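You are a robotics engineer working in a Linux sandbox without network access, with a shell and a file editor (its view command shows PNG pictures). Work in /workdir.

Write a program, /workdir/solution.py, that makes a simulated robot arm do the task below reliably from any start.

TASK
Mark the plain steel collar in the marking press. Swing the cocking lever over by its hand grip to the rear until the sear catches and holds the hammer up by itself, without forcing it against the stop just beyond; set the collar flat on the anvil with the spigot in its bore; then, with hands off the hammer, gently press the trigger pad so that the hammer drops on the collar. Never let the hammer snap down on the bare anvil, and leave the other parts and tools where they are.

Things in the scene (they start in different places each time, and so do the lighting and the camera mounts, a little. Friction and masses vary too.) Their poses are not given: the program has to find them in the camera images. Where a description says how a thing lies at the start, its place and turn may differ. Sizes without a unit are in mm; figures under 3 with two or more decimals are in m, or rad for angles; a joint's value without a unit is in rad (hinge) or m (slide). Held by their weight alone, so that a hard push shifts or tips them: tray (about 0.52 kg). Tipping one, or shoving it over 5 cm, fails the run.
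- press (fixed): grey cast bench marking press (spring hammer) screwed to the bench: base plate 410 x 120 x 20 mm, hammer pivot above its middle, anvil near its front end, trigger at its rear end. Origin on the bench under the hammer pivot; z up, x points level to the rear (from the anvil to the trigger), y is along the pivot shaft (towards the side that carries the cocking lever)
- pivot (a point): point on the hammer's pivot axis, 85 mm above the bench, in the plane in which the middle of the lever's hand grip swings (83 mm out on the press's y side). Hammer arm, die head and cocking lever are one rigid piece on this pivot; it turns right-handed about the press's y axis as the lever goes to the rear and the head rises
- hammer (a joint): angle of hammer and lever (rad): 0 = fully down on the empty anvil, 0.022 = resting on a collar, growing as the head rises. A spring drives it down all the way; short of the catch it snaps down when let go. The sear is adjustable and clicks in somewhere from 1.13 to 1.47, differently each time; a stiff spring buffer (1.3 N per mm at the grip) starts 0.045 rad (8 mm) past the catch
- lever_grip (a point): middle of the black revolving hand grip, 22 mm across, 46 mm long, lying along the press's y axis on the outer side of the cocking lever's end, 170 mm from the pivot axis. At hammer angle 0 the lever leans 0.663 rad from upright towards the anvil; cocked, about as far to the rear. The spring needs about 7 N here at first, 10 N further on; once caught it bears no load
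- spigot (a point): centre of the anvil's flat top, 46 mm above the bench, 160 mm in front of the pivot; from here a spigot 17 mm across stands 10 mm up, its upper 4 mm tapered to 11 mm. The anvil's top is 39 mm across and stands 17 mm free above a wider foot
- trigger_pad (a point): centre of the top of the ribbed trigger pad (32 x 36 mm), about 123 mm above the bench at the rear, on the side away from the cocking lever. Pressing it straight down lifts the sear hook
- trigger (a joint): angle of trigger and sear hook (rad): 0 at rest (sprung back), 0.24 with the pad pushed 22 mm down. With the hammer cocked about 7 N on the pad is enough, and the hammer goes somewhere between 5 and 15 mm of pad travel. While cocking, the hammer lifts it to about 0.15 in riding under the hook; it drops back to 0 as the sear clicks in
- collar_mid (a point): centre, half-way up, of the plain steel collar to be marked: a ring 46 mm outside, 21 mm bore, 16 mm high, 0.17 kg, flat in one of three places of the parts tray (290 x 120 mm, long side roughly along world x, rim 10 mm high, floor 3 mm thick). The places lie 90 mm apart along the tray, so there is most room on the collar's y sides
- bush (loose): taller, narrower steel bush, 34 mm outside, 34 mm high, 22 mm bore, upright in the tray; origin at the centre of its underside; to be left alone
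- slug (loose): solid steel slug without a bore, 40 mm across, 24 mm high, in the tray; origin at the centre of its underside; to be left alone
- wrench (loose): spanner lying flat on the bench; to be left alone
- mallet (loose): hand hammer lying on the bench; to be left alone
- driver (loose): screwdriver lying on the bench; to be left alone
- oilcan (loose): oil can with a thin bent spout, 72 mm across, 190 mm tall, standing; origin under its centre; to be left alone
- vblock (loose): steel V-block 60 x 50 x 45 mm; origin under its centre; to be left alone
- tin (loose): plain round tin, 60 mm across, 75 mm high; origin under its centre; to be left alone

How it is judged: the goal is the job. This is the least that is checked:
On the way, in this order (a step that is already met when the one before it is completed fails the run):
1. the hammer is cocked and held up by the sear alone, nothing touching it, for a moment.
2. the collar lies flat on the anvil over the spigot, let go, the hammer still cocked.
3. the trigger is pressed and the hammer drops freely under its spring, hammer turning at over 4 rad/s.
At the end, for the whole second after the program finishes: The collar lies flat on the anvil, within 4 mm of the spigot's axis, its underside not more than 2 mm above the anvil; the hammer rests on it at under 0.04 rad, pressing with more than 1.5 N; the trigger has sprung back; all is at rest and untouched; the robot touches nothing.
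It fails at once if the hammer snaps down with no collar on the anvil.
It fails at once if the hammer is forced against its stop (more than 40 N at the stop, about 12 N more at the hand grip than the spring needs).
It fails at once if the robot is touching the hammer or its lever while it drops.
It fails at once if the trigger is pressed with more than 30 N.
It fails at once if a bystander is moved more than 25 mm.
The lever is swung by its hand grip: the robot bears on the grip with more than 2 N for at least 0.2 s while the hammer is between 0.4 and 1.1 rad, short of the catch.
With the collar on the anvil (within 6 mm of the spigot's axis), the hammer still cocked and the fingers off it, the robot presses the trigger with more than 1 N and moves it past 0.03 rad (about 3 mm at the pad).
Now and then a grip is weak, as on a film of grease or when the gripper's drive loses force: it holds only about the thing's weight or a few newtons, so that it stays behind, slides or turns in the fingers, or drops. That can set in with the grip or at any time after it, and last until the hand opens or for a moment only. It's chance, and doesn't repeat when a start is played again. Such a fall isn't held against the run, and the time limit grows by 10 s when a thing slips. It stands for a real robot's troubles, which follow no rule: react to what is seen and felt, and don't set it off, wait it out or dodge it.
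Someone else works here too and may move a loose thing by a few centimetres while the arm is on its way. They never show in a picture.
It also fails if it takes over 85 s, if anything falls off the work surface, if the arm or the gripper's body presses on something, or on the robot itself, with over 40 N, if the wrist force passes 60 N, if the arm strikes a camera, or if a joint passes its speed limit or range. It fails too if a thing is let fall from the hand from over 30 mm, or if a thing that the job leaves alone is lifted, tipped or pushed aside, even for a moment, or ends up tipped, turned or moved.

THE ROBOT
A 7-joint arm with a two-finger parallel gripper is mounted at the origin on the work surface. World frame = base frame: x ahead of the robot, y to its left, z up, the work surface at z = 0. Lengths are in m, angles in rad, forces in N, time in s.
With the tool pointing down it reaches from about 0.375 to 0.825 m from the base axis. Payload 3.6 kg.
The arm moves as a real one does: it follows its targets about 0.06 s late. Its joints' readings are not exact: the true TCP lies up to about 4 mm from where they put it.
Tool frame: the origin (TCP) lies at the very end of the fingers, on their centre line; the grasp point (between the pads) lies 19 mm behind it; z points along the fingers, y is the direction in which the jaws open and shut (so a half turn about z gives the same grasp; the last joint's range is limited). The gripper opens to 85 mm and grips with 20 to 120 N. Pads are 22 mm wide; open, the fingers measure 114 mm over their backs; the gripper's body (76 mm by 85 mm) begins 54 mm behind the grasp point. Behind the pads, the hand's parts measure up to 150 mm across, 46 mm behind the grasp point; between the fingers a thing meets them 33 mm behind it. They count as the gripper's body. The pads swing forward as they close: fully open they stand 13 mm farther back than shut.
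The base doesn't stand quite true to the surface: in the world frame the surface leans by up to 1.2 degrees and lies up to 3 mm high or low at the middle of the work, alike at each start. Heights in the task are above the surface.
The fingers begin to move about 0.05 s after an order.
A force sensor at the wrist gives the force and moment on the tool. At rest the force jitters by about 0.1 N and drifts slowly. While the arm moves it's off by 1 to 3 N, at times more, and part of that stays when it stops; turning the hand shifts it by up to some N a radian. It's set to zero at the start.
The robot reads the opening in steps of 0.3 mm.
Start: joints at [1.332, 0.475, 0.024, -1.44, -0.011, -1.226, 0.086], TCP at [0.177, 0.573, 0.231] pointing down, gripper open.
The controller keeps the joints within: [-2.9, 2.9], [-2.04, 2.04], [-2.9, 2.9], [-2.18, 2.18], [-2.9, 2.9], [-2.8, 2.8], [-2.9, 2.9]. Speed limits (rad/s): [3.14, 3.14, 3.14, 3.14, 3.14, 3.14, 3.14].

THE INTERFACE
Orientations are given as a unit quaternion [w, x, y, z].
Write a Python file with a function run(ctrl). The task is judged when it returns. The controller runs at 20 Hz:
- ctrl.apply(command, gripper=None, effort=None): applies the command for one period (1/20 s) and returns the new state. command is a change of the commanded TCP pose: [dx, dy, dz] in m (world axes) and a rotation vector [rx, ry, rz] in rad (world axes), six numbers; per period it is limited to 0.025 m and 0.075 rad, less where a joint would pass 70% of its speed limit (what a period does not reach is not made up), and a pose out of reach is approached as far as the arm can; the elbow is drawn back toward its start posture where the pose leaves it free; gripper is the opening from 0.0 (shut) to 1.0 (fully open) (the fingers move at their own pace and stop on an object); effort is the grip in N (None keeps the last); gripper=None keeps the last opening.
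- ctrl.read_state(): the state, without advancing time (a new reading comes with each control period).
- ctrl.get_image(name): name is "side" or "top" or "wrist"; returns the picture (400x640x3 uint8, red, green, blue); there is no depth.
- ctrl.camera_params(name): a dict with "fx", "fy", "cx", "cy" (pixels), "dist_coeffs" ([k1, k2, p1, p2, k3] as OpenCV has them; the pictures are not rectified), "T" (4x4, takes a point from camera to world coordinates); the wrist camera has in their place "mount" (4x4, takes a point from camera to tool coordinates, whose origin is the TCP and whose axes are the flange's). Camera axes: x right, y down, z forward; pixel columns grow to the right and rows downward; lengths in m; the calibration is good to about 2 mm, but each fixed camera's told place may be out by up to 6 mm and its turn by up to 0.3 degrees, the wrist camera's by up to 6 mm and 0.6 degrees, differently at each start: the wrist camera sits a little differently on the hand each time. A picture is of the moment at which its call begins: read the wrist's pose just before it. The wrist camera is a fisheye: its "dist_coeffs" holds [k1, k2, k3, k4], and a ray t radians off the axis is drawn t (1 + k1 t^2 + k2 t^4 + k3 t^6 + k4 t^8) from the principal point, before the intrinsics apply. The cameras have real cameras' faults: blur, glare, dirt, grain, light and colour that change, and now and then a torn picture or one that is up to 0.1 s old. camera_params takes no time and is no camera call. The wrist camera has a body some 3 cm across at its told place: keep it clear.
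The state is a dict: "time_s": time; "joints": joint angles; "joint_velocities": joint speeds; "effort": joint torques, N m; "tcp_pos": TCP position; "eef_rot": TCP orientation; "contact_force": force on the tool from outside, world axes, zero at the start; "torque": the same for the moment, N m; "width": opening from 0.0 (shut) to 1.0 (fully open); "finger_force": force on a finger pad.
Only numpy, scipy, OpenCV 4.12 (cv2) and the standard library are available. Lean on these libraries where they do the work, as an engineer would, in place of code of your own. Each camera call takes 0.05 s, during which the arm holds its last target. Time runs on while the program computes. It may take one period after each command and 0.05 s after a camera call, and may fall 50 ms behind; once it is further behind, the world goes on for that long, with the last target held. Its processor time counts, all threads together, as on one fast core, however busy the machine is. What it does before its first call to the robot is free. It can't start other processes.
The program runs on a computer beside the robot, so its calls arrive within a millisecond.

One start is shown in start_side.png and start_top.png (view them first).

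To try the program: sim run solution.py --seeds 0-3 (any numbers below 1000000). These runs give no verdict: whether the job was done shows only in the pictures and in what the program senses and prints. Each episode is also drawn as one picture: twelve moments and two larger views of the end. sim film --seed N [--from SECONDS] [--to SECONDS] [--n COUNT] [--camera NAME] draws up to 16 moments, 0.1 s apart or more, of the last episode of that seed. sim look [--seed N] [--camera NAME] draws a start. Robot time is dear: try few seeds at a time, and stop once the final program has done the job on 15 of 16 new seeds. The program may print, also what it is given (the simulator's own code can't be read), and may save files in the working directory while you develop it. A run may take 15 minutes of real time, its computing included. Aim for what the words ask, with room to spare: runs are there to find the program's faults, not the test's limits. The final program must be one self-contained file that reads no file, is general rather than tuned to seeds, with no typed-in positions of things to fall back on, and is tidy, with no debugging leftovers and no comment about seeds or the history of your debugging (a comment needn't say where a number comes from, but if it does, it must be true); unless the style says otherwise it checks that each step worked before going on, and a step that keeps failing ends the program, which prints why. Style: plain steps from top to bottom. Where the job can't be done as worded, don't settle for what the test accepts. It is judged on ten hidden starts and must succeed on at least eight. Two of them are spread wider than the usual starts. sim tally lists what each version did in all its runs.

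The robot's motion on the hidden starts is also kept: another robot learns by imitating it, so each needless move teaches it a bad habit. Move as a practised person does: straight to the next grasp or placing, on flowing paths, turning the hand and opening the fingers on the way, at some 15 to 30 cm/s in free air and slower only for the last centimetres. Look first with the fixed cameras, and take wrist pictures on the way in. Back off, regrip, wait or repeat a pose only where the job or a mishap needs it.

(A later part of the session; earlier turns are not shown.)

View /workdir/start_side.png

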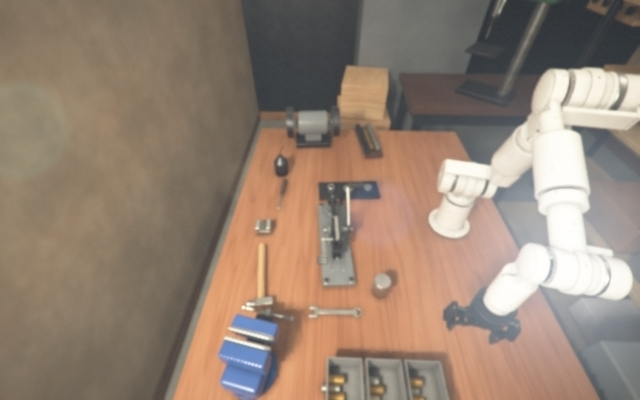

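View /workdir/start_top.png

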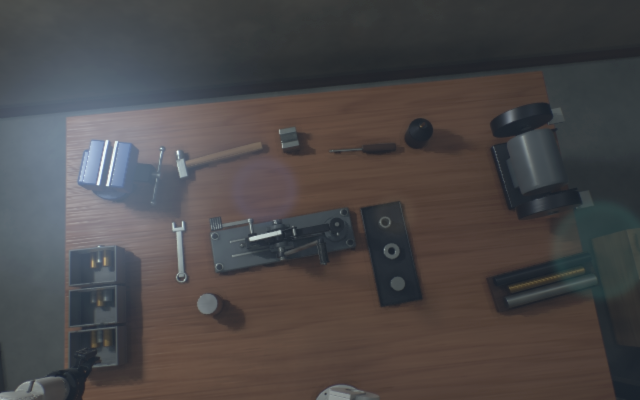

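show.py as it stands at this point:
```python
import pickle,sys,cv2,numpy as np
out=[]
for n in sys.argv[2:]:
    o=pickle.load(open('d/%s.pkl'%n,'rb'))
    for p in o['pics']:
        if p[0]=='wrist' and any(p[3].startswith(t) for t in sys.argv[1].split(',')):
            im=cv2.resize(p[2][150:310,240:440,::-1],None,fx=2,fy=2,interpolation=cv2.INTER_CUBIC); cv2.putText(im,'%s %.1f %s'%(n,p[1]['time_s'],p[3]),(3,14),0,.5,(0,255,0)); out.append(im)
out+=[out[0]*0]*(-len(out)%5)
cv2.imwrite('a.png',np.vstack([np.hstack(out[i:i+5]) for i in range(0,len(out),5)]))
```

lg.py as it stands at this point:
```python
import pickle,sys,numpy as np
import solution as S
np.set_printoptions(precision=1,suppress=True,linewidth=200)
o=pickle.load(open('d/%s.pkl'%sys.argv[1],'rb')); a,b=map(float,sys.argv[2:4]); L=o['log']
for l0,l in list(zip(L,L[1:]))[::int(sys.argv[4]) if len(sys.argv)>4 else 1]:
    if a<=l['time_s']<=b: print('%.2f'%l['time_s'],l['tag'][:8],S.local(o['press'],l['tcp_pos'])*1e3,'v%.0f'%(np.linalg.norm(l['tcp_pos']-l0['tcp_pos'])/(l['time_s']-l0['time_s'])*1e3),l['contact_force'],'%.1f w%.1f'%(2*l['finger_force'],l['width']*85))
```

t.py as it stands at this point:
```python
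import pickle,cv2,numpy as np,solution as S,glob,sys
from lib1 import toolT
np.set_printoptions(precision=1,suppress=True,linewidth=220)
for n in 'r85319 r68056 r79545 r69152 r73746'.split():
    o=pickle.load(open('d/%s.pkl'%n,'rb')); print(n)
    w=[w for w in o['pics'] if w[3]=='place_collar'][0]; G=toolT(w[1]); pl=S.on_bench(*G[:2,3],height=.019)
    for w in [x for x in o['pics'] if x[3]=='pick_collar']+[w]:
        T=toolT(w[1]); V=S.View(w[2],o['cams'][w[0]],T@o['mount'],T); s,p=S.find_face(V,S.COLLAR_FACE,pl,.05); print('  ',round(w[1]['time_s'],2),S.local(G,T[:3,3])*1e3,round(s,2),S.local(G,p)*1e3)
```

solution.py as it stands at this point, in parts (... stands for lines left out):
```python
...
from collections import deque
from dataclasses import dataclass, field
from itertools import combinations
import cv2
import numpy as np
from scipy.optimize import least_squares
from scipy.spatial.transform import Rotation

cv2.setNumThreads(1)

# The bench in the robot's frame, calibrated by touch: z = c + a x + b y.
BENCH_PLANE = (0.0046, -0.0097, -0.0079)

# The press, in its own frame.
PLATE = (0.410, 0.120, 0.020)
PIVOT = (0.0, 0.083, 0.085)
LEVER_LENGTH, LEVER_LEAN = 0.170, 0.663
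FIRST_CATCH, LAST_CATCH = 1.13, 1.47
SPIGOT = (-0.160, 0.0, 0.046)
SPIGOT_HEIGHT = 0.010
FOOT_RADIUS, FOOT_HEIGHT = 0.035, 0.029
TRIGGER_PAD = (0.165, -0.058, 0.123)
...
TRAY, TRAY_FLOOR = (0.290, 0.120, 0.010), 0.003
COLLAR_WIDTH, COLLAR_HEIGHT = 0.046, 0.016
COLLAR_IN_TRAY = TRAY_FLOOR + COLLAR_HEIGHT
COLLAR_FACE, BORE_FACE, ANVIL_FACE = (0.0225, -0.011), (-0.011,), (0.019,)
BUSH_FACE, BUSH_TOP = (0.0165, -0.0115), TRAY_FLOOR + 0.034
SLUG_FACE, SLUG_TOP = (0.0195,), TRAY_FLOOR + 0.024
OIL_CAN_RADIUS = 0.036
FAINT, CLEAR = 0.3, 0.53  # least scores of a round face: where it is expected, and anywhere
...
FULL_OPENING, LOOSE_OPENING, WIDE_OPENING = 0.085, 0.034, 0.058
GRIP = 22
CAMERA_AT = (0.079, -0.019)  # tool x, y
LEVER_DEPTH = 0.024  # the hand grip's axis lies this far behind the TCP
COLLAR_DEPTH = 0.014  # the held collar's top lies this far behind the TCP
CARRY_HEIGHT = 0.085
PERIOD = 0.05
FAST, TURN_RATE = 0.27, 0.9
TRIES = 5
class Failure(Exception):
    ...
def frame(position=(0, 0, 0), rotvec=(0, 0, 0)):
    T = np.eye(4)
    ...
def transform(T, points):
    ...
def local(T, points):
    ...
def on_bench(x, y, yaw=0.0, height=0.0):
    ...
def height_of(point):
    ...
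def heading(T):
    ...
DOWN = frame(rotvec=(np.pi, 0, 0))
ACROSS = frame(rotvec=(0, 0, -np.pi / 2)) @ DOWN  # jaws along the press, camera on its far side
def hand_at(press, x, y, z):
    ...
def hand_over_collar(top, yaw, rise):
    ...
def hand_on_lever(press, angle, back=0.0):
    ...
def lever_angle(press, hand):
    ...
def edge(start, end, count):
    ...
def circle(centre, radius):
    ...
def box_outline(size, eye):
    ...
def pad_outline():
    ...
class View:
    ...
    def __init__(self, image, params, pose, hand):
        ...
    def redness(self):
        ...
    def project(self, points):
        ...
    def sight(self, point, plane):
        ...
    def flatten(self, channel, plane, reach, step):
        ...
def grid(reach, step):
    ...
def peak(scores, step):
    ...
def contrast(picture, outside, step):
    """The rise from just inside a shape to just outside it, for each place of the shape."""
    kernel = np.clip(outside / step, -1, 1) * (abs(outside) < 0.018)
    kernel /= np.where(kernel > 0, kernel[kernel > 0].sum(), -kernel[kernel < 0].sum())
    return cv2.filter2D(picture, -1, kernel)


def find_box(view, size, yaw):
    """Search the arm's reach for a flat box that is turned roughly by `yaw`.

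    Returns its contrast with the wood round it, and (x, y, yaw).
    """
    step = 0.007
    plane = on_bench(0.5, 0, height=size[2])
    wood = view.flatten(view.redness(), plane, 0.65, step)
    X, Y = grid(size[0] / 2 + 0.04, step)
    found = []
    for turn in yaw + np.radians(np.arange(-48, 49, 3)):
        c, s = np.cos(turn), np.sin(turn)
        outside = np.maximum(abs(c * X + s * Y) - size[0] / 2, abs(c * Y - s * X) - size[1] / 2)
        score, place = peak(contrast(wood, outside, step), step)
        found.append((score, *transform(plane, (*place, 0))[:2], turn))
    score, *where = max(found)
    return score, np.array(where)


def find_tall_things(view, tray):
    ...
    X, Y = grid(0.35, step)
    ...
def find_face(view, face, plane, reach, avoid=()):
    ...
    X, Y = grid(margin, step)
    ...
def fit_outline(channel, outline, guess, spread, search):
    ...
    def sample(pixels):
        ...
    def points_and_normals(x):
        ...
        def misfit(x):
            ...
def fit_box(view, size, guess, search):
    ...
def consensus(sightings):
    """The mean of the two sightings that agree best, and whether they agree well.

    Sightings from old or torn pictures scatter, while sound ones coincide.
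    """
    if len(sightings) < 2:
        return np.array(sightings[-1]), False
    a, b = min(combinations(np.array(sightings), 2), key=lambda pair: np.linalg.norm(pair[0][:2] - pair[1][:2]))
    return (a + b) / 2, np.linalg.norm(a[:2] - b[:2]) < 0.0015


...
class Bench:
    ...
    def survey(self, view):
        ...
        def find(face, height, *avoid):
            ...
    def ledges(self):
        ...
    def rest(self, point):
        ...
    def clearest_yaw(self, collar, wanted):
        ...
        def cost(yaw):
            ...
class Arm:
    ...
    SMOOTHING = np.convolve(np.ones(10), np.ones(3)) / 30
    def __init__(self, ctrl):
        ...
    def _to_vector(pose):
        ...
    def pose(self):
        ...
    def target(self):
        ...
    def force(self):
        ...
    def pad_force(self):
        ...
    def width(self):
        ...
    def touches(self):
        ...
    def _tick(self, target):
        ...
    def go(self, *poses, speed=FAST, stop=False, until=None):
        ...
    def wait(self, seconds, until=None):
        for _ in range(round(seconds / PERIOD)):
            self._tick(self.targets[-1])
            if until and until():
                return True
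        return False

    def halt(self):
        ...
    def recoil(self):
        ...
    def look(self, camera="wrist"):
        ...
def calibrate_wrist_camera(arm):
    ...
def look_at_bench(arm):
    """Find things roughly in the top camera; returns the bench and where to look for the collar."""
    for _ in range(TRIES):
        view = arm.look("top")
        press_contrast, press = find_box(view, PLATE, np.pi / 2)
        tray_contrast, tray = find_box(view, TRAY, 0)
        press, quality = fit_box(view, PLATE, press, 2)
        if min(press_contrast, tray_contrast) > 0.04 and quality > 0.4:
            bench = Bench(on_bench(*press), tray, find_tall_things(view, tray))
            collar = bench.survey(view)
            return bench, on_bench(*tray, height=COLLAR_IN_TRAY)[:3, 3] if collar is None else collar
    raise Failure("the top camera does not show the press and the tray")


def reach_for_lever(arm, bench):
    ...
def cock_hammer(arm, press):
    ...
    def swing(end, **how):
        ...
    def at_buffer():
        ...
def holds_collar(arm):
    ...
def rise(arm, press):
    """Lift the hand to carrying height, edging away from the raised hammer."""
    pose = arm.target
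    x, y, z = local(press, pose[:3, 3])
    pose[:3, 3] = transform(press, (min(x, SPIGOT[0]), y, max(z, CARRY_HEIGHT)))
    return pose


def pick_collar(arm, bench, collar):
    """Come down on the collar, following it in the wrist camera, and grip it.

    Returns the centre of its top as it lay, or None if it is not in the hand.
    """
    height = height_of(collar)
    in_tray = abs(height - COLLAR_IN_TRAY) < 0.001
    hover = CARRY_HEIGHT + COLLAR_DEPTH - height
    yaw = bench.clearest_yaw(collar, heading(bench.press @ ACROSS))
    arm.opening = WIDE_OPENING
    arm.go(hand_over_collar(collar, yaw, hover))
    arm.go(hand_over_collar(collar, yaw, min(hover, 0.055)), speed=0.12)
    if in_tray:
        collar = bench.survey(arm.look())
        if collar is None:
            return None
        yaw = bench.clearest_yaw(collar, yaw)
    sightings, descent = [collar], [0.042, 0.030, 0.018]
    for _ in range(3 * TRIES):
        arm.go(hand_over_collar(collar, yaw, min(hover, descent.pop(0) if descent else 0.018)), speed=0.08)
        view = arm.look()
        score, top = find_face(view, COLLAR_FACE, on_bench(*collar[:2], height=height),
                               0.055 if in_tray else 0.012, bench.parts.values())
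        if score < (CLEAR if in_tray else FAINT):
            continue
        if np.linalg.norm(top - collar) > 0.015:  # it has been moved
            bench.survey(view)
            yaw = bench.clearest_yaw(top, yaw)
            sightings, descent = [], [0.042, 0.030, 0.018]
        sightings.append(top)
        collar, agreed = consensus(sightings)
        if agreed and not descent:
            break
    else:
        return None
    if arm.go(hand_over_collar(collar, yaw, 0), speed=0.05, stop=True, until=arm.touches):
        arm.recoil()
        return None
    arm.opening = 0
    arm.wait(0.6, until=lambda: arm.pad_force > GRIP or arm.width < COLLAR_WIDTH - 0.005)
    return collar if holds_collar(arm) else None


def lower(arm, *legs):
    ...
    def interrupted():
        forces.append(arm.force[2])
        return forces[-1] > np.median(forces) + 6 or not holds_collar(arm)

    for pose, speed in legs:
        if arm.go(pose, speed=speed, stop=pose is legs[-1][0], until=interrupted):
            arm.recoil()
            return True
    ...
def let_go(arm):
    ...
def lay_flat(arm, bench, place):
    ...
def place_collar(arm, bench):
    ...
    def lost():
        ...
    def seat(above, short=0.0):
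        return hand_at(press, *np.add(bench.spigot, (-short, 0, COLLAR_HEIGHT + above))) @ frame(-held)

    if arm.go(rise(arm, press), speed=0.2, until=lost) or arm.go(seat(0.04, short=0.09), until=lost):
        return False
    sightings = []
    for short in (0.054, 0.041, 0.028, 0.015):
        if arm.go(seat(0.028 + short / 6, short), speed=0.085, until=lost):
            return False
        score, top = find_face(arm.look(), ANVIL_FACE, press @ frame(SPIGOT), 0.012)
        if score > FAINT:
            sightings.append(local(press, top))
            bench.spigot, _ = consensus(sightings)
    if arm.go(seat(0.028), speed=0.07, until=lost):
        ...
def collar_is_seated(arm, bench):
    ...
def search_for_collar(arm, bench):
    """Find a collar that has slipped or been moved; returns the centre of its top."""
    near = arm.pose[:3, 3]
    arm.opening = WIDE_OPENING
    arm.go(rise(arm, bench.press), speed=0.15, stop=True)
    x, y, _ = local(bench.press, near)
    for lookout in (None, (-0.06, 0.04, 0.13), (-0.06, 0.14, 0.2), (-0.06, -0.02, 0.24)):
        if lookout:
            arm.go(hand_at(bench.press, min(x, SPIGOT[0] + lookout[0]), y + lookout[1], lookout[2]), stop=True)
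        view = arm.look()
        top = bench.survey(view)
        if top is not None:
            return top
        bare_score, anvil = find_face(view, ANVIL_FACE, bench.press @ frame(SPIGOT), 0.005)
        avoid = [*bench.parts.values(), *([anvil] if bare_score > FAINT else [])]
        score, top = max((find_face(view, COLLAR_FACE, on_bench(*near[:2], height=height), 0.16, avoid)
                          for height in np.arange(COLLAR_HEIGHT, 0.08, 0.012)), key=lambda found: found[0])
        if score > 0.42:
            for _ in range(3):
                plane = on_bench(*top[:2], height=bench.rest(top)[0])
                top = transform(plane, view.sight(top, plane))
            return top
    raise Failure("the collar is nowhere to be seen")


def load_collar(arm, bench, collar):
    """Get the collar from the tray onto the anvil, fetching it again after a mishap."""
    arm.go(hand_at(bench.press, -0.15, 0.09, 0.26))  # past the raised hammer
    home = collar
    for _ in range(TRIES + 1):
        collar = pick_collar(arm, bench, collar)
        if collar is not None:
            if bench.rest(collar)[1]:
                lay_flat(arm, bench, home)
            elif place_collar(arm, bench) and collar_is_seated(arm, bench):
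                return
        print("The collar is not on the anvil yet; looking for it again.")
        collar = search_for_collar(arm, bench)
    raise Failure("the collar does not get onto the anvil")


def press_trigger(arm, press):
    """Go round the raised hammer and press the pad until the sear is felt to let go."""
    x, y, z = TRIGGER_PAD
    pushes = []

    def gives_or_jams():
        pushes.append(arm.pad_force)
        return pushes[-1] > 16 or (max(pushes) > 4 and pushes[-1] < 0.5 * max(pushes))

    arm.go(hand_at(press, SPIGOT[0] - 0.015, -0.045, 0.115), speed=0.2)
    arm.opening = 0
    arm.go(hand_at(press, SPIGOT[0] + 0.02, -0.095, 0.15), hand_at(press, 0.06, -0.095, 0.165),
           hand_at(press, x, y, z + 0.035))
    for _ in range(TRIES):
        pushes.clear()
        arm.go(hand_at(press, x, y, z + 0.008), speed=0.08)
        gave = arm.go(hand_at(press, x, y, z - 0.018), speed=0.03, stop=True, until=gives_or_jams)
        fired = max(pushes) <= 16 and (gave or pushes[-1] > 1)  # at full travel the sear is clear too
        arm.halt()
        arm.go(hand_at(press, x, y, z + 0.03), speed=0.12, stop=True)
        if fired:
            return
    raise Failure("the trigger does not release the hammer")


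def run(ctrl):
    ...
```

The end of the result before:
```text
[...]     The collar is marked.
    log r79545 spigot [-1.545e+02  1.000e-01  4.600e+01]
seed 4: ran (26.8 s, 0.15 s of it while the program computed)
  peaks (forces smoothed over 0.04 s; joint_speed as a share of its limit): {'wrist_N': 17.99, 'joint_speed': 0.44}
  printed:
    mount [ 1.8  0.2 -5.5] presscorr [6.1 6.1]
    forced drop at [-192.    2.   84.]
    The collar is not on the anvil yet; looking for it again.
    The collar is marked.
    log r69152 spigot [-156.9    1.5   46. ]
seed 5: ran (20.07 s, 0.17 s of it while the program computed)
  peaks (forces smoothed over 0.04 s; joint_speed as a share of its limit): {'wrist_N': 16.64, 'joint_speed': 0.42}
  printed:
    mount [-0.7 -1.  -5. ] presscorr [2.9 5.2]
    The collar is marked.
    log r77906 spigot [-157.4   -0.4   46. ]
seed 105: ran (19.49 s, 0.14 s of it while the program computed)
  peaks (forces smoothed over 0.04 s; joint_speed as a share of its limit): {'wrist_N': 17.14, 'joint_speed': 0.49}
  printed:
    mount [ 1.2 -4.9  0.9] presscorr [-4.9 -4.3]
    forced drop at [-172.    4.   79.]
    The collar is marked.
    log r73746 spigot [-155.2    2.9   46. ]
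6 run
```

```bash
cd /workdir; python3 an.py r73746 r77906| grep -v cock; python3 show.py search,collar,lay r85319 r68056 r79545 r69152 r73746; cp a.png b.png;  python3 show.py pick,place r79545; python3 lg.py r79545 14 26 3
```

View /workdir/b.png

View /workdir/a.png

```text
r73746
  plate [ 0.1 -0.  -1.1] 0.8  plate [ 0.2  0.2 -0.2] 0.79  plate [-0.1  0.1  0.3] 0.81  plate [ 1.4 -0.9  4. ] 0.8
  held 0.65 [ -0.4   0.2 -14. ]
  anvil [-85.  -7.  43.] 0.39 [11.5  7.5]
  anvil [-56.   1.  40.] 0.49 [5.3 3.6]
  anvil [-49.   1.  39.] 0.49 [2.2 3.4]
  anvil [-43.   4.  38.] 0.49 [4.4 2.2]
  bore 0.6 [5.3 1.8]
  final [-1.3  2.1 31.3] dF [1.4 1.4 1.9]
  trig [165.4 -58.2 122.9] [3.1 7.9 8.2 7.7 7.4 7.1 6.6 1.7 2.5 2.3 2.8 2.5 2.5 2.3 1.9]
r77906
  plate [-2.1 -9.6 -3.5] 0.72  plate [ 0.2 -0.1  3. ] 0.69  plate [-0.1  0.1 -2.1] 0.71  plate [-0.4 -0.5  0.9] 0.7
  held 0.6 [  0.1  -1.4 -14. ]
  anvil [-87.  -5.  42.] 0.42 [ 2.6 -0.6]
  anvil [-69.   1.  41.] 0.54 [ 2.7 -0.4]
  anvil [-54.  -1.  39.] 0.58 [ 2.6 -0.1]
  anvil [-43.  -1.  38.] 0.56 [ 2.6 -0.3]
  bore 0.6 [ 1.4 -0.3]
  final [ 0.6 -0.4  3.1] dF [0.5 1.9 1.4]
  trig [166. -58. 123.] [1.3 8.4 8.5 8.4 8.2 7.7 7.4 7.  6.3 1.  2.5 2.4 2.7 2.6 2.5 2.4 2.1 1.1]
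14.10 place_co [-216.6   -1.    85.8] v66 [-1.3 -1.2  0.1] 0.0 w49.9
14.25 search_f [-205.8   -0.7   84.6] v90 [-2.2 -0.9 -0.1] 0.0 w50.9
14.40 search_f [-194.4   -0.6   84.4] v69 [-1.8 -1.3 -0.5] 0.0 w57.9
14.55 search_f [-187.    -0.6   84.6] v33 [-2.1 -0.2 -0.3] 0.0 w57.9
14.70 search_f [-187.5   -0.5   85.2] v8 [-1.9 -0.9  0.1] 0.0 w57.9
14.90 pick_col [-190.4    0.2   85.3] v20 [-2.  -0.7 -0.1] 0.0 w57.9
15.05 pick_col [-194.3    1.5   85.5] v32 [-2.2 -0.4 -0.2] 0.0 w57.9
15.20 pick_col [-201.4    0.6   86.6] v61 [-1.6  0.7 -0.2] 0.0 w57.9
15.35 pick_col [-219.4   -0.8   86.4] v134 [-2.8  0.1  1. ] 0.0 w57.9
15.50 pick_col [-241.5   -1.9   86. ] v150 [-3.1 -0.1  0. ] 0.0 w57.9
15.70 pick_col [-265.4   -1.2   82. ] v92 [-3.4 -2.1  2.1] 0.0 w57.9
15.90 pick_col [-271.9   -4.4   72.1] v75 [-2.3  0.5  1.4] 0.0 w57.9
16.10 pick_col [-279.9   -5.6   59.8] v56 [-3.2  0.3  1.6] 0.0 w57.9
16.30 pick_col [-280.    -4.7   45.5] v65 [-2.4  0.3  1.7] 0.0 w57.9
16.45 pick_col [-279.6   -5.3   34. ] v80 [-2.9 -0.3 -0.4] 0.0 w57.9
16.60 pick_col [-279.2   -5.3   23.4] v67 [-3.  -0.6  0.2] 0.0 w57.9
16.75 pick_col [-279.1   -5.3   14.7] v52 [-3.3 -0.7  0.3] 0.0 w57.9
16.90 pick_col [-279.4   -5.3    9.1] v30 [-3.1 -0.6  1.1] 0.0 w57.9
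17.05 pick_col [-279.6   -5.4    6.1] v15 [-2.8 -0.2 -0.2] 0.0 w57.9
17.20 pick_col [-279.6   -5.4    5.2] v4 [-2.9 -0.2 -0.2] 0.0 w57.9
17.35 pick_col [-279.6   -4.9    4.7] v6 [-2.4  1.3 16.6] 42.8 w45.1
17.55 place_co [-279.7   -5.2    4.9] v2 [-2.7 -0.1  0.3] 45.6 w44.8
17.70 place_co [-279.4   -3.6   12.4] v81 [-2.3 -0.7 -1.8] 20.0 w43.7
17.85 search_f [-279.2   -2.3   31.6] v151 [-3.3  0.4  0.3] 0.0 w35.5
18.00 search_f [-279.7   -4.4   55.6] v157 [-3.  -0.5  0.4] 0.0 w57.1
18.15 search_f [-280.1   -4.8   74.3] v105 [-2.3 -0.3 -0.3] 0.0 w57.9
18.30 search_f [-280.6   -4.9   83.8] v42 [-3.  -0.2  0.5] 0.0 w57.9
18.50 pick_col [-279.    -5.4   85. ] v5 [-3.   0.2 -0.2] 0.0 w57.9
18.65 pick_col [-279.2   -5.8   84.9] v4 [-3.  -0.1 -0.2] 0.0 w57.9
18.85 pick_col [-279.8   -7.1   82. ] v36 [-2.   0.   0.4] 0.0 w57.9
19.05 pick_col [-279.3   -4.6   70.2] v66 [-3.4 -0.3  0.1] 0.0 w57.9
19.25 pick_col [-279.4   -4.5   55.6] v76 [-3.  -0.9  0.8] 0.0 w57.9
19.45 pick_col [-279.2   -4.    41.7] v63 [-2.8  0.2 -0.1] 0.0 w57.9
19.60 pick_col [-279.2   -4.2   30. ] v74 [-2.9 -0.8 -0. ] 0.0 w57.9
19.75 pick_col [-278.9   -4.4   20.1] v63 [-3.  -0.1  0.2] 0.0 w57.9
19.90 pick_col [-278.8   -4.5   12.4] v44 [-3.4  0.2 -0.3] 0.0 w57.9
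20.05 pick_col [-278.6   -4.6    7.8] v25 [-3.  -0.4  0. ] 0.0 w57.9
20.20 pick_col [-278.3   -4.6    5.5] v10 [-2.9  0.  -0.1] 0.0 w57.9
20.35 pick_col [-278.5   -4.6    5.1] v2 [-2.9 -0.4 -0.1] 0.0 w57.9
20.50 pick_col [-278.8   -5.1    5.2] v16 [-2.3  0.3  8.6] 47.7 w43.7
20.70 place_co [-278.8   -5.1    5.2] v1 [-2.2  0.4  6.1] 47.3 w43.7
20.85 place_co [-278.2   -2.    11.7] v78 [-2.9 -0.6 -2.4] 45.8 w43.7
21.00 place_co [-278.1   -2.    31.2] v154 [-2.5 -0.2 -1.2] 45.9 w43.7
21.15 place_co [-279.    -3.6   55.6] v160 [-3.9 -1.3 -1.1] 45.9 w43.7
21.30 place_co [-274.9   -3.6   74.5] v112 [-2.8  0.8 -1.5] 45.9 w43.7
21.45 place_co [-269.6   -4.6   85.4] v71 [-3.3 -0.8 -0.7] 45.9 w43.7
21.60 place_co [-262.3   -4.    87.7] v56 [-3.3 -1.  -1.4] 45.9 w43.7
21.75 place_co [-254.6   -2.2   88.2] v52 [-2.7 -1.7 -1.1] 45.9 w43.7
21.90 place_co [-246.3   -1.1   88.5] v56 [-1.9 -1.7 -0.4] 45.9 w43.7
22.05 place_co [-236.7    0.1   88.1] v75 [-1.6 -1.7 -0.8] 45.9 w43.7
22.25 place_co [-223.6    0.9   86.7] v56 [-2.4 -1.7 -1.3] 45.9 w43.7
22.45 place_co [-211.3    1.    85.2] v57 [-2.8 -2.4 -1.4] 45.9 w43.7
22.65 place_co [-196.     0.3   84. ] v67 [-2.4 -1.1 -1. ] 45.9 w43.7
22.85 place_co [-185.3    0.3   82.9] v46 [-2.4 -0.8 -1.9] 45.9 w43.7
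23.00 place_co [-175.1    1.    80.6] v106 [-3.1 -1.3 -1.2] 45.9 w43.7
23.15 place_co [-161.9    0.6   76.8] v84 [-2.4 -1.2 -0.6] 45.9 w43.7
23.30 place_co [-155.4    0.4   71.9] v37 [-2.3 -0.8 -1.1] 45.9 w43.7
23.45 place_co [-154.4    0.6   66.2] v39 [-2.  -1.  -0.7] 45.9 w43.7
23.60 place_co [-155.6    0.8   60.5] v39 [-1.7 -0.9 -0.9] 45.9 w43.7
23.75 place_co [-157.4    0.5   55.5] v32 [-0.4  2.  -0.6] 46.0 w43.7
23.90 place_co [-156.8    0.9   52. ] v21 [-2.3 -0.7 -0.8] 45.9 w43.7
24.05 place_co [-156.7    1.4   50.9] v13 [-2.2 -0.7 -0.3] 0.0 w49.6
24.20 collar_i [-156.7    2.7   51.1] v13 [-1.8 -1.1  0.3] 0.0 w57.9
24.40 press_tr [-155.6    2.5   55.4] v46 [-2.4 -1.1 -0.7] 0.0 w57.9
24.55 press_tr [-156.1   -3.1   67.9] v111 [-1.9 -1.2  0.2] 0.0 w57.9
24.70 press_tr [-158.7  -15.1   85.4] v157 [-3.4 -2.2 -1.5] 0.0 w52.3
24.85 press_tr [-162.4  -34.7  106.6] v223 [-2.2 -0.1 -0.4] 0.0 w29.9
25.00 press_tr [-158.   -59.9  127.8] v223 [-1.7  0.5 -0.3] 0.0 w7.5
25.15 press_tr [-139.4  -80.3  143.4] v220 [-1.6 -0.8 -1.1] 0.0 w0.0
25.30 press_tr [-107.2  -92.4  153.7] v247 [-1.8 -0.8 -0.8] 0.0 w0.0
25.45 press_tr [-68.7 -96.1 159. ] v270 [-2.4 -1.7 -1.5] 0.0 w0.0
25.60 press_tr [-27.4 -96.1 162.1] v275 [-2.5 -1.2  0.9] 0.0 w0.0
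25.75 press_tr [ 13.4 -95.3 164.8] v272 [-0.8 -1.7  0.8] 0.0 w0.0
25.90 press_tr [ 53.6 -91.1 166.1] v269 [-1.9 -1.6 -0.5] 0.0 w0.0
```

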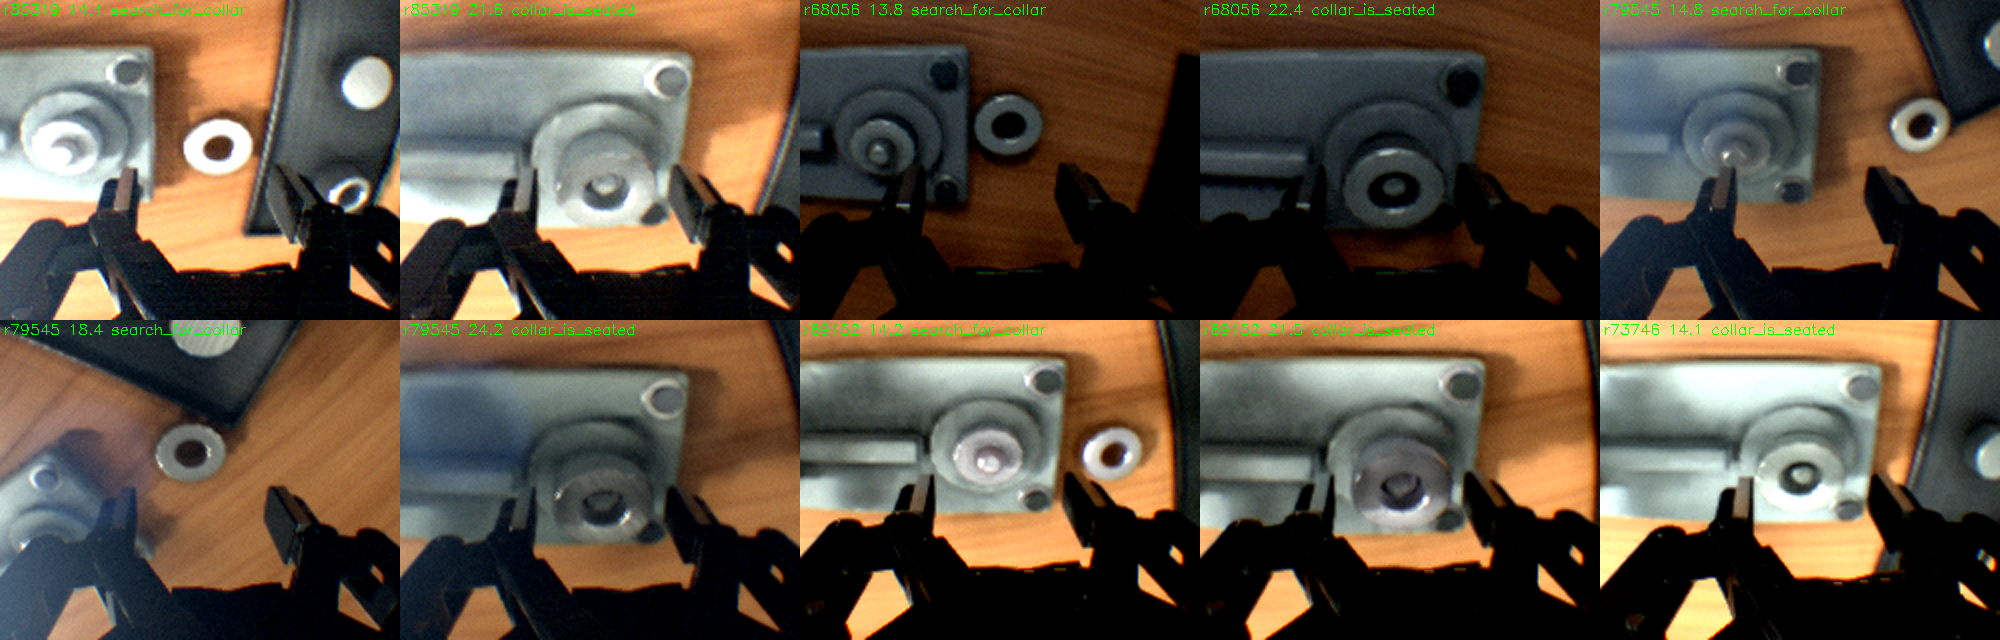

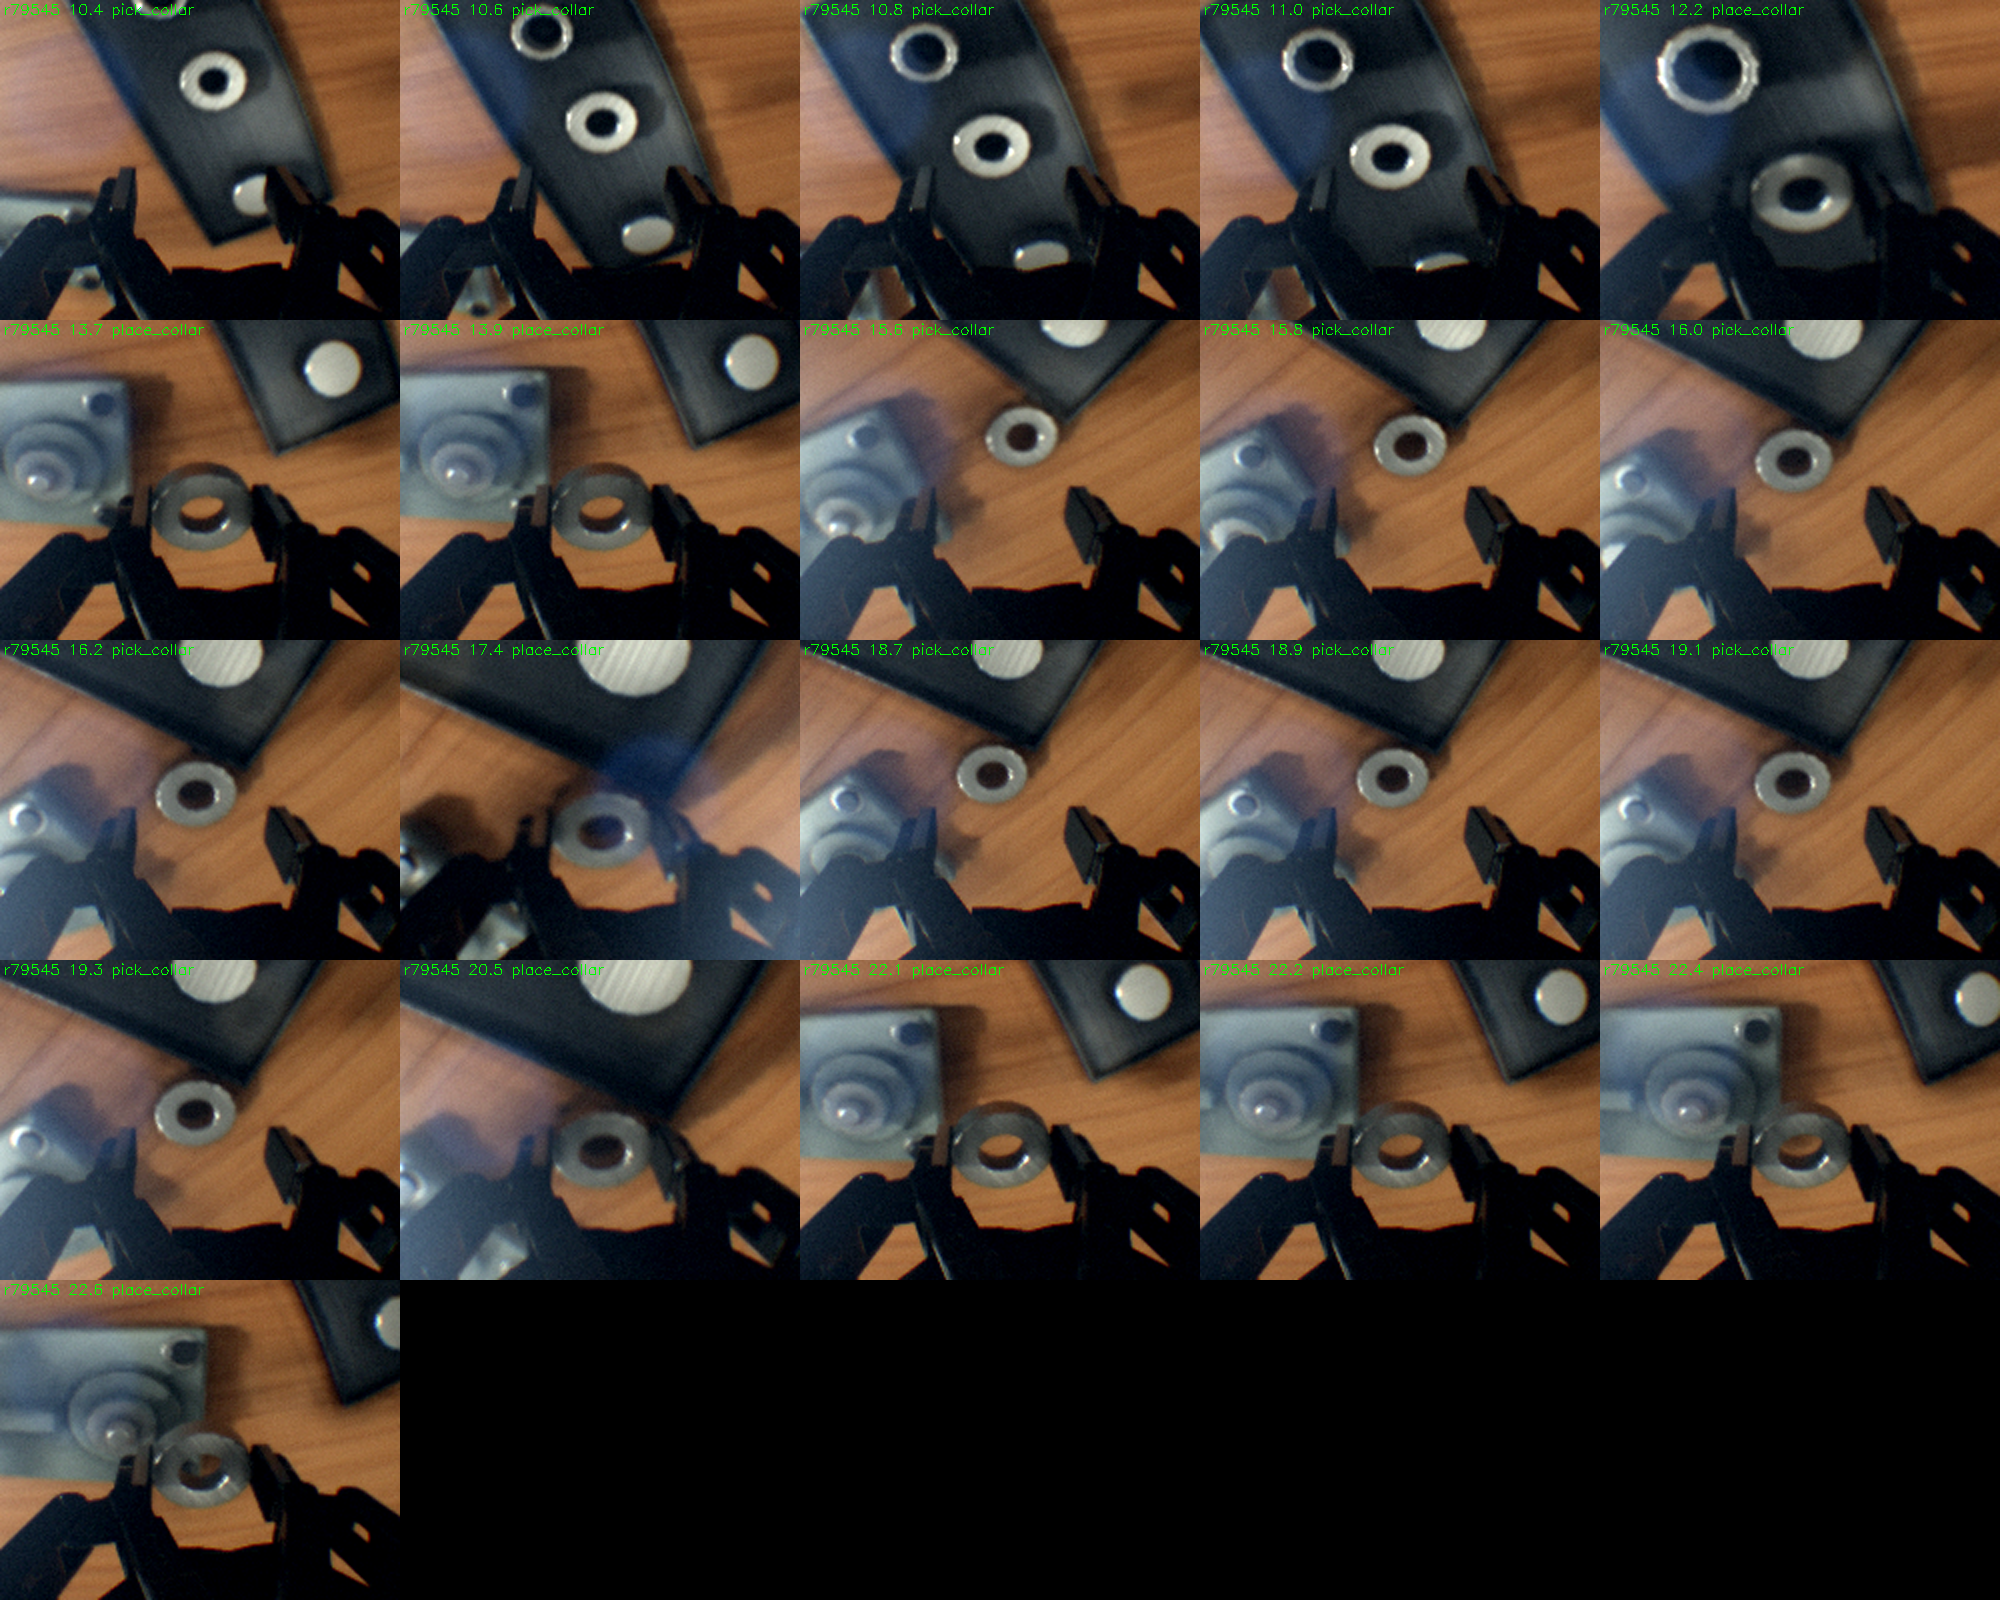

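```bash
cd /workdir; python3 - <<'E'
s=open('solution.py').read()
def rep(a,b,n=1):
    global s
    assert s.count(a)==n,(a,s.count(a)); s=s.replace(a,b)
rep("b[:2]) < 0.0015","b[:2]) < 0.0012")
rep('''            bench.spigot, _ = consensus(sightings)
''','''            spigot, agreed = consensus(sightings)
            # An old picture shows the anvil too far ahead, never too near.
            bench.spigot = spigot if agreed else min(sightings, key=lambda seen: seen[0])
''')
rep('''def find_box(view, size, yaw):
    """Search the arm's reach for a flat box that is turned roughly by `yaw`.
''','''def find_box(view, size, near, yaw):
    """Search half a metre round `near` for a flat box that is turned roughly by `yaw`.
''')
rep("plane = on_bench(0.5, 0, height=size[2])","plane = on_bench(*near[:2], height=size[2])")
rep("view.flatten(view.redness(), plane, 0.65, step)","view.flatten(view.redness(), plane, 0.55, step)")
rep("find_box(view, PLATE, np.pi / 2)","find_box(view, PLATE, WORK_AREA, np.pi / 2)")
rep("find_box(view, TRAY, 0)","find_box(view, TRAY, transform(on_bench(*press), SPIGOT), 0)")
rep("# The press, in its own","WORK_AREA = (0.6, 0.0)  # the middle of the arm's reach, straight ahead\n\n# The press, in its own")
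rep("-0.0079)\n\nWORK","-0.0079)\nWORK")
a=s.index("        top = bench.survey(view)\n        if top is not None:"); b=s.index('    raise Failure("the collar is nowhere')
s=s[:a]+'''        top = bench.survey(view)
        if top is None:
            bare_score, anvil = find_face(view, ANVIL_FACE, bench.press @ frame(bench.spigot), 0.005)
            avoid = [*bench.parts.values(), *([anvil] if bare_score > FAINT else [])]
            score, top = max((find_face(view, COLLAR_FACE, on_bench(*near[:2], height=height), 0.16, avoid)
                              for height in np.arange(COLLAR_HEIGHT, 0.08, 0.012)), key=lambda found: found[0])
            if score < (FAINT + CLEAR) / 2:
                continue
        for _ in range(3):  # slide along the line of sight to where it can lie
            plane = on_bench(*top[:2], height=bench.rest(top)[0])
            top = transform(plane, view.sight(top, plane))
        return top
'''+s[b:]
a=s.index("    home = collar"); b=s.index('    raise Failure("the collar does not get')
s=s[:a]+'''    home, askew = collar, False
    for attempt in range(TRIES + 1):
        if attempt:
            print("The collar is not on the anvil yet; looking for it again.")
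            collar = search_for_collar(arm, bench)
            askew = bench.rest(collar)[1]
        if not pick_collar(arm, bench, collar):
            continue
        if askew:
            lay_flat(arm, bench, home)
        elif place_collar(arm, bench) and collar_is_seated(arm, bench):
            return
'''+s[b:]
a=s.index("def pick_collar"); b=s.index("def lower")
p=s[a:b].replace("return None","return False").replace("return collar if holds_collar(arm) else None","return holds_collar(arm)").replace('''and grip it.

    Returns the centre of its top as it lay, or None if it is not in the hand.
    """''','''and grip it; True if it is held."""''')
s=s[:a]+p+s[b:]
rep("SPIGOT[0] - 0.015, -0.045, 0.115","SPIGOT[0] - 0.02, -0.045, 0.11")
rep("pushes[-1] > 16","pushes[-1] > 18"); rep("max(pushes) <= 16","max(pushes) <= 18")
open('solution.py','w').write(s)
E
cat > t.py <<'E'
import pickle,glob,numpy as np,cv2,os
import solution as S
O=[pickle.load(open(f,'rb')) for f in sorted(glob.glob('d/s*.pkl'))]
for f in sorted(glob.glob('pics/look_*.png'),key=os.path.getmtime)[-24:]:
    O.append(dict(O[4],top=(O[4]['top'][0],[cv2.imread(f)[:,:,::-1].copy()])))
pk=S.peak
for o in O:
    v=S.View(o['top'][1][0],o['top'][0],o['top'][0]['T'],np.eye(4)); r=[]
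    near=S.WORK_AREA
    for size,yaw in((S.PLATE,np.pi/2),(S.TRAY,0)):
        S.peak=pk; s,w=S.find_box(v,size,near,yaw)
        def p2(sc,step):
            cv2.circle(sc,((w[:2]-near[:2])/step+len(sc)//2).astype(int),22,0,-1); return pk(sc,step)
        S.peak=p2; s2,w2=S.find_box(v,size,near,yaw); r+=[round(s,2),round(s2,2),w2[:2].round(2)]; near=S.transform(S.on_bench(*w),S.SPIGOT)
    print(*r)
E
python3 t.py; cat solution.py wrap.py > dev.py; sim run dev.py --seeds 200-207 | grep -v drawn
```

```text
0.24 0.16 [ 0.48 -0.24] 0.32 0.16 [-0.06  0.02]
0.23 0.13 [ 0.65 -0.09] 0.31 0.11 [ 0.44 -0.27]
0.23 0.12 [0.77 0.55] 0.28 0.1 [ 0.58 -0.56]
0.26 0.13 [ 0.49 -0.07] 0.27 0.12 [-0.03  0.01]
0.29 0.15 [ 0.5  -0.14] 0.36 0.17 [-0.06  0.02]
0.21 0.12 [ 0.51 -0.06] 0.26 0.12 [ 0.66 -0.59]
0.31 0.15 [ 0.51 -0.13] 0.31 0.15 [ 0.63 -0.61]
0.23 0.13 [0.5  0.02] 0.29 0.15 [0.7  0.55]
0.26 0.13 [ 0.54 -0.06] 0.29 0.19 [ 0.65 -0.6 ]
0.26 0.13 [0.62 0.26] 0.3 0.11 [ 0.71 -0.32]
0.23 0.11 [1.01 0.05] 0.31 0.11 [ 0.64 -0.52]
0.22 0.12 [ 0.36 -0.52] 0.29 0.12 [ 0.15 -0.77]
0.26 0.12 [ 0.52 -0.02] 0.33 0.13 [-0.02  0.05]
0.25 0.16 [ 0.5  -0.16] 0.28 0.12 [-0.05  0.06]
0.29 0.17 [ 0.52 -0.21] 0.32 0.14 [ 0.58 -0.63]
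0.32 0.16 [ 0.6 -0. ] 0.32 0.15 [0.69 0.02]
0.21 0.13 [ 0.47 -0.23] 0.25 0.19 [-0.07  0.06]
0.17 0.09 [ 0.64 -0.24] 0.25 0.11 [ 0.66 -0.61]
0.23 0.14 [ 0.53 -0.18] 0.27 0.12 [ 0.58 -0.64]
0.31 0.16 [0.59 0.19] 0.34 0.14 [ 0.64 -0.61]
0.27 0.14 [ 0.45 -0.26] 0.32 0.14 [0.66 0.07]
0.26 0.17 [ 0.5  -0.12] 0.29 0.12 [-0.03  0.06]
0.26 0.16 [ 0.97 -0.32] 0.31 0.16 [ 0.6  -0.64]
0.21 0.14 [ 0.67 -0.09] 0.25 0.09 [ 0.64 -0.59]
0.15 0.1 [ 0.28 -0.47] 0.21 0.09 [ 0.67 -0.63]
0.27 0.17 [ 0.49 -0.14] 0.29 0.2 [ 0.63 -0.63]
0.23 0.13 [ 0.54 -0.24] 0.27 0.11 [ 0.64 -0.66]
0.26 0.15 [ 0.54 -0.08] 0.3 0.12 [0.74 0.19]
0.25 0.14 [ 0.62 -0.11] 0.25 0.13 [ 0.65 -0.61]
0.28 0.15 [ 0.61 -0.07] 0.32 0.21 [ 0.6  -0.61]
0.25 0.15 [ 0.57 -0.12] 0.3 0.15 [ 0.63 -0.64]
0.22 0.12 [1.06 0.28] 0.21 0.15 [ 0.65 -0.6 ]
seed 200: ran (21.36 s, 0.16 s of it while the program computed)
  peaks (forces smoothed over 0.04 s; joint_speed as a share of its limit): {'wrist_N': 16.67, 'joint_speed': 0.37}
  printed:
    mount [ 1.5  1.8 -3.6] presscorr [ 9.1 11.1]
    The collar is marked.
    log r95828 spigot [-158.5    2.9   46. ]
seed 201: ran (21.92 s, 0.17 s of it while the program computed)
  peaks (forces smoothed over 0.04 s; joint_speed as a share of its limit): {'wrist_N': 17.15, 'joint_speed': 0.37}
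  printed:
    mount [ 3.9  1.8 -3.4] presscorr [ 1.1 -0.8]
    The collar is marked.
    log r88407 spigot [-154.4   -0.9   46. ]
seed 202: ran (52.03 s, 0.82 s of it while the program computed)
  peaks (forces smoothed over 0.04 s; joint_speed as a share of its limit): {'wrist_N': 15.23, 'joint_speed': 0.38}
  printed:
    mount [ 7.5  3.2 -2.7] presscorr [0.9 4.2]
    The collar is not on the anvil yet; looking for it again.
    The collar is not on the anvil yet; looking for it again.
    The collar is not on the anvil yet; looking for it again.
    The collar is not on the anvil yet; looking for it again.
    The collar is marked.
    log r87126 spigot [-160.    0.   46.]
seed 203: ran (20.97 s, 0.12 s of it while the program computed)
  peaks (forces smoothed over 0.04 s; joint_speed as a share of its limit): {'wrist_N': 16.87, 'joint_speed': 0.43}
  printed:
    mount [ 4.8 -0.4 -7.1] presscorr [ 6.5 -6.9]
    The collar is marked.
    log r7061 spigot [-155.5    1.5   46. ]
seed 204: ran (21.04 s, 0.14 s of it while the program computed)
  peaks (forces smoothed over 0.04 s; joint_speed as a share of its limit): {'wrist_N': 16.49, 'joint_speed': 0.45}
  printed:
    mount [ 4.3  1.9 -4. ] presscorr [-1.5 10.9]
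    The collar is marked.
    log r72464 spigot [-157.9    0.7   46. ]
seed 205: ran (21.02 s, 0.17 s of it while the program computed)
  peaks (forces smoothed over 0.04 s; joint_speed as a share of its limit): {'wrist_N': 17.66, 'joint_speed': 0.4}
  printed:
    mount [-1.4  3.7  0.2] presscorr [1.1 0.1]
    The collar is marked.
    log r98761 spigot [-156.6    0.2   46. ]
seed 206: ran (21.63 s, 0.13 s of it while the program computed)
  peaks (forces smoothed over 0.04 s; joint_speed as a share of its limit): {'wrist_N': 16.65, 'joint_speed': 0.48}
  printed:
    mount [ 0.6  0.6 -3.7] presscorr [4.  6.3]
    The collar is marked.
    log r82136 spigot [-159.4    2.8   46. ]
seed 207: ran (21.55 s, 0.15 s of it while the program computed)
  peaks (forces smoothed over 0.04 s; joint_speed as a share of its limit): {'wrist_N': 15.24, 'joint_speed': 0.44}
  printed:
    mount [-2.1  4.4 -0.4] presscorr [9.4 4.5]
    The collar is marked.
    log r510 spigot [-157.1   -1.7   46. ]
8 run
```

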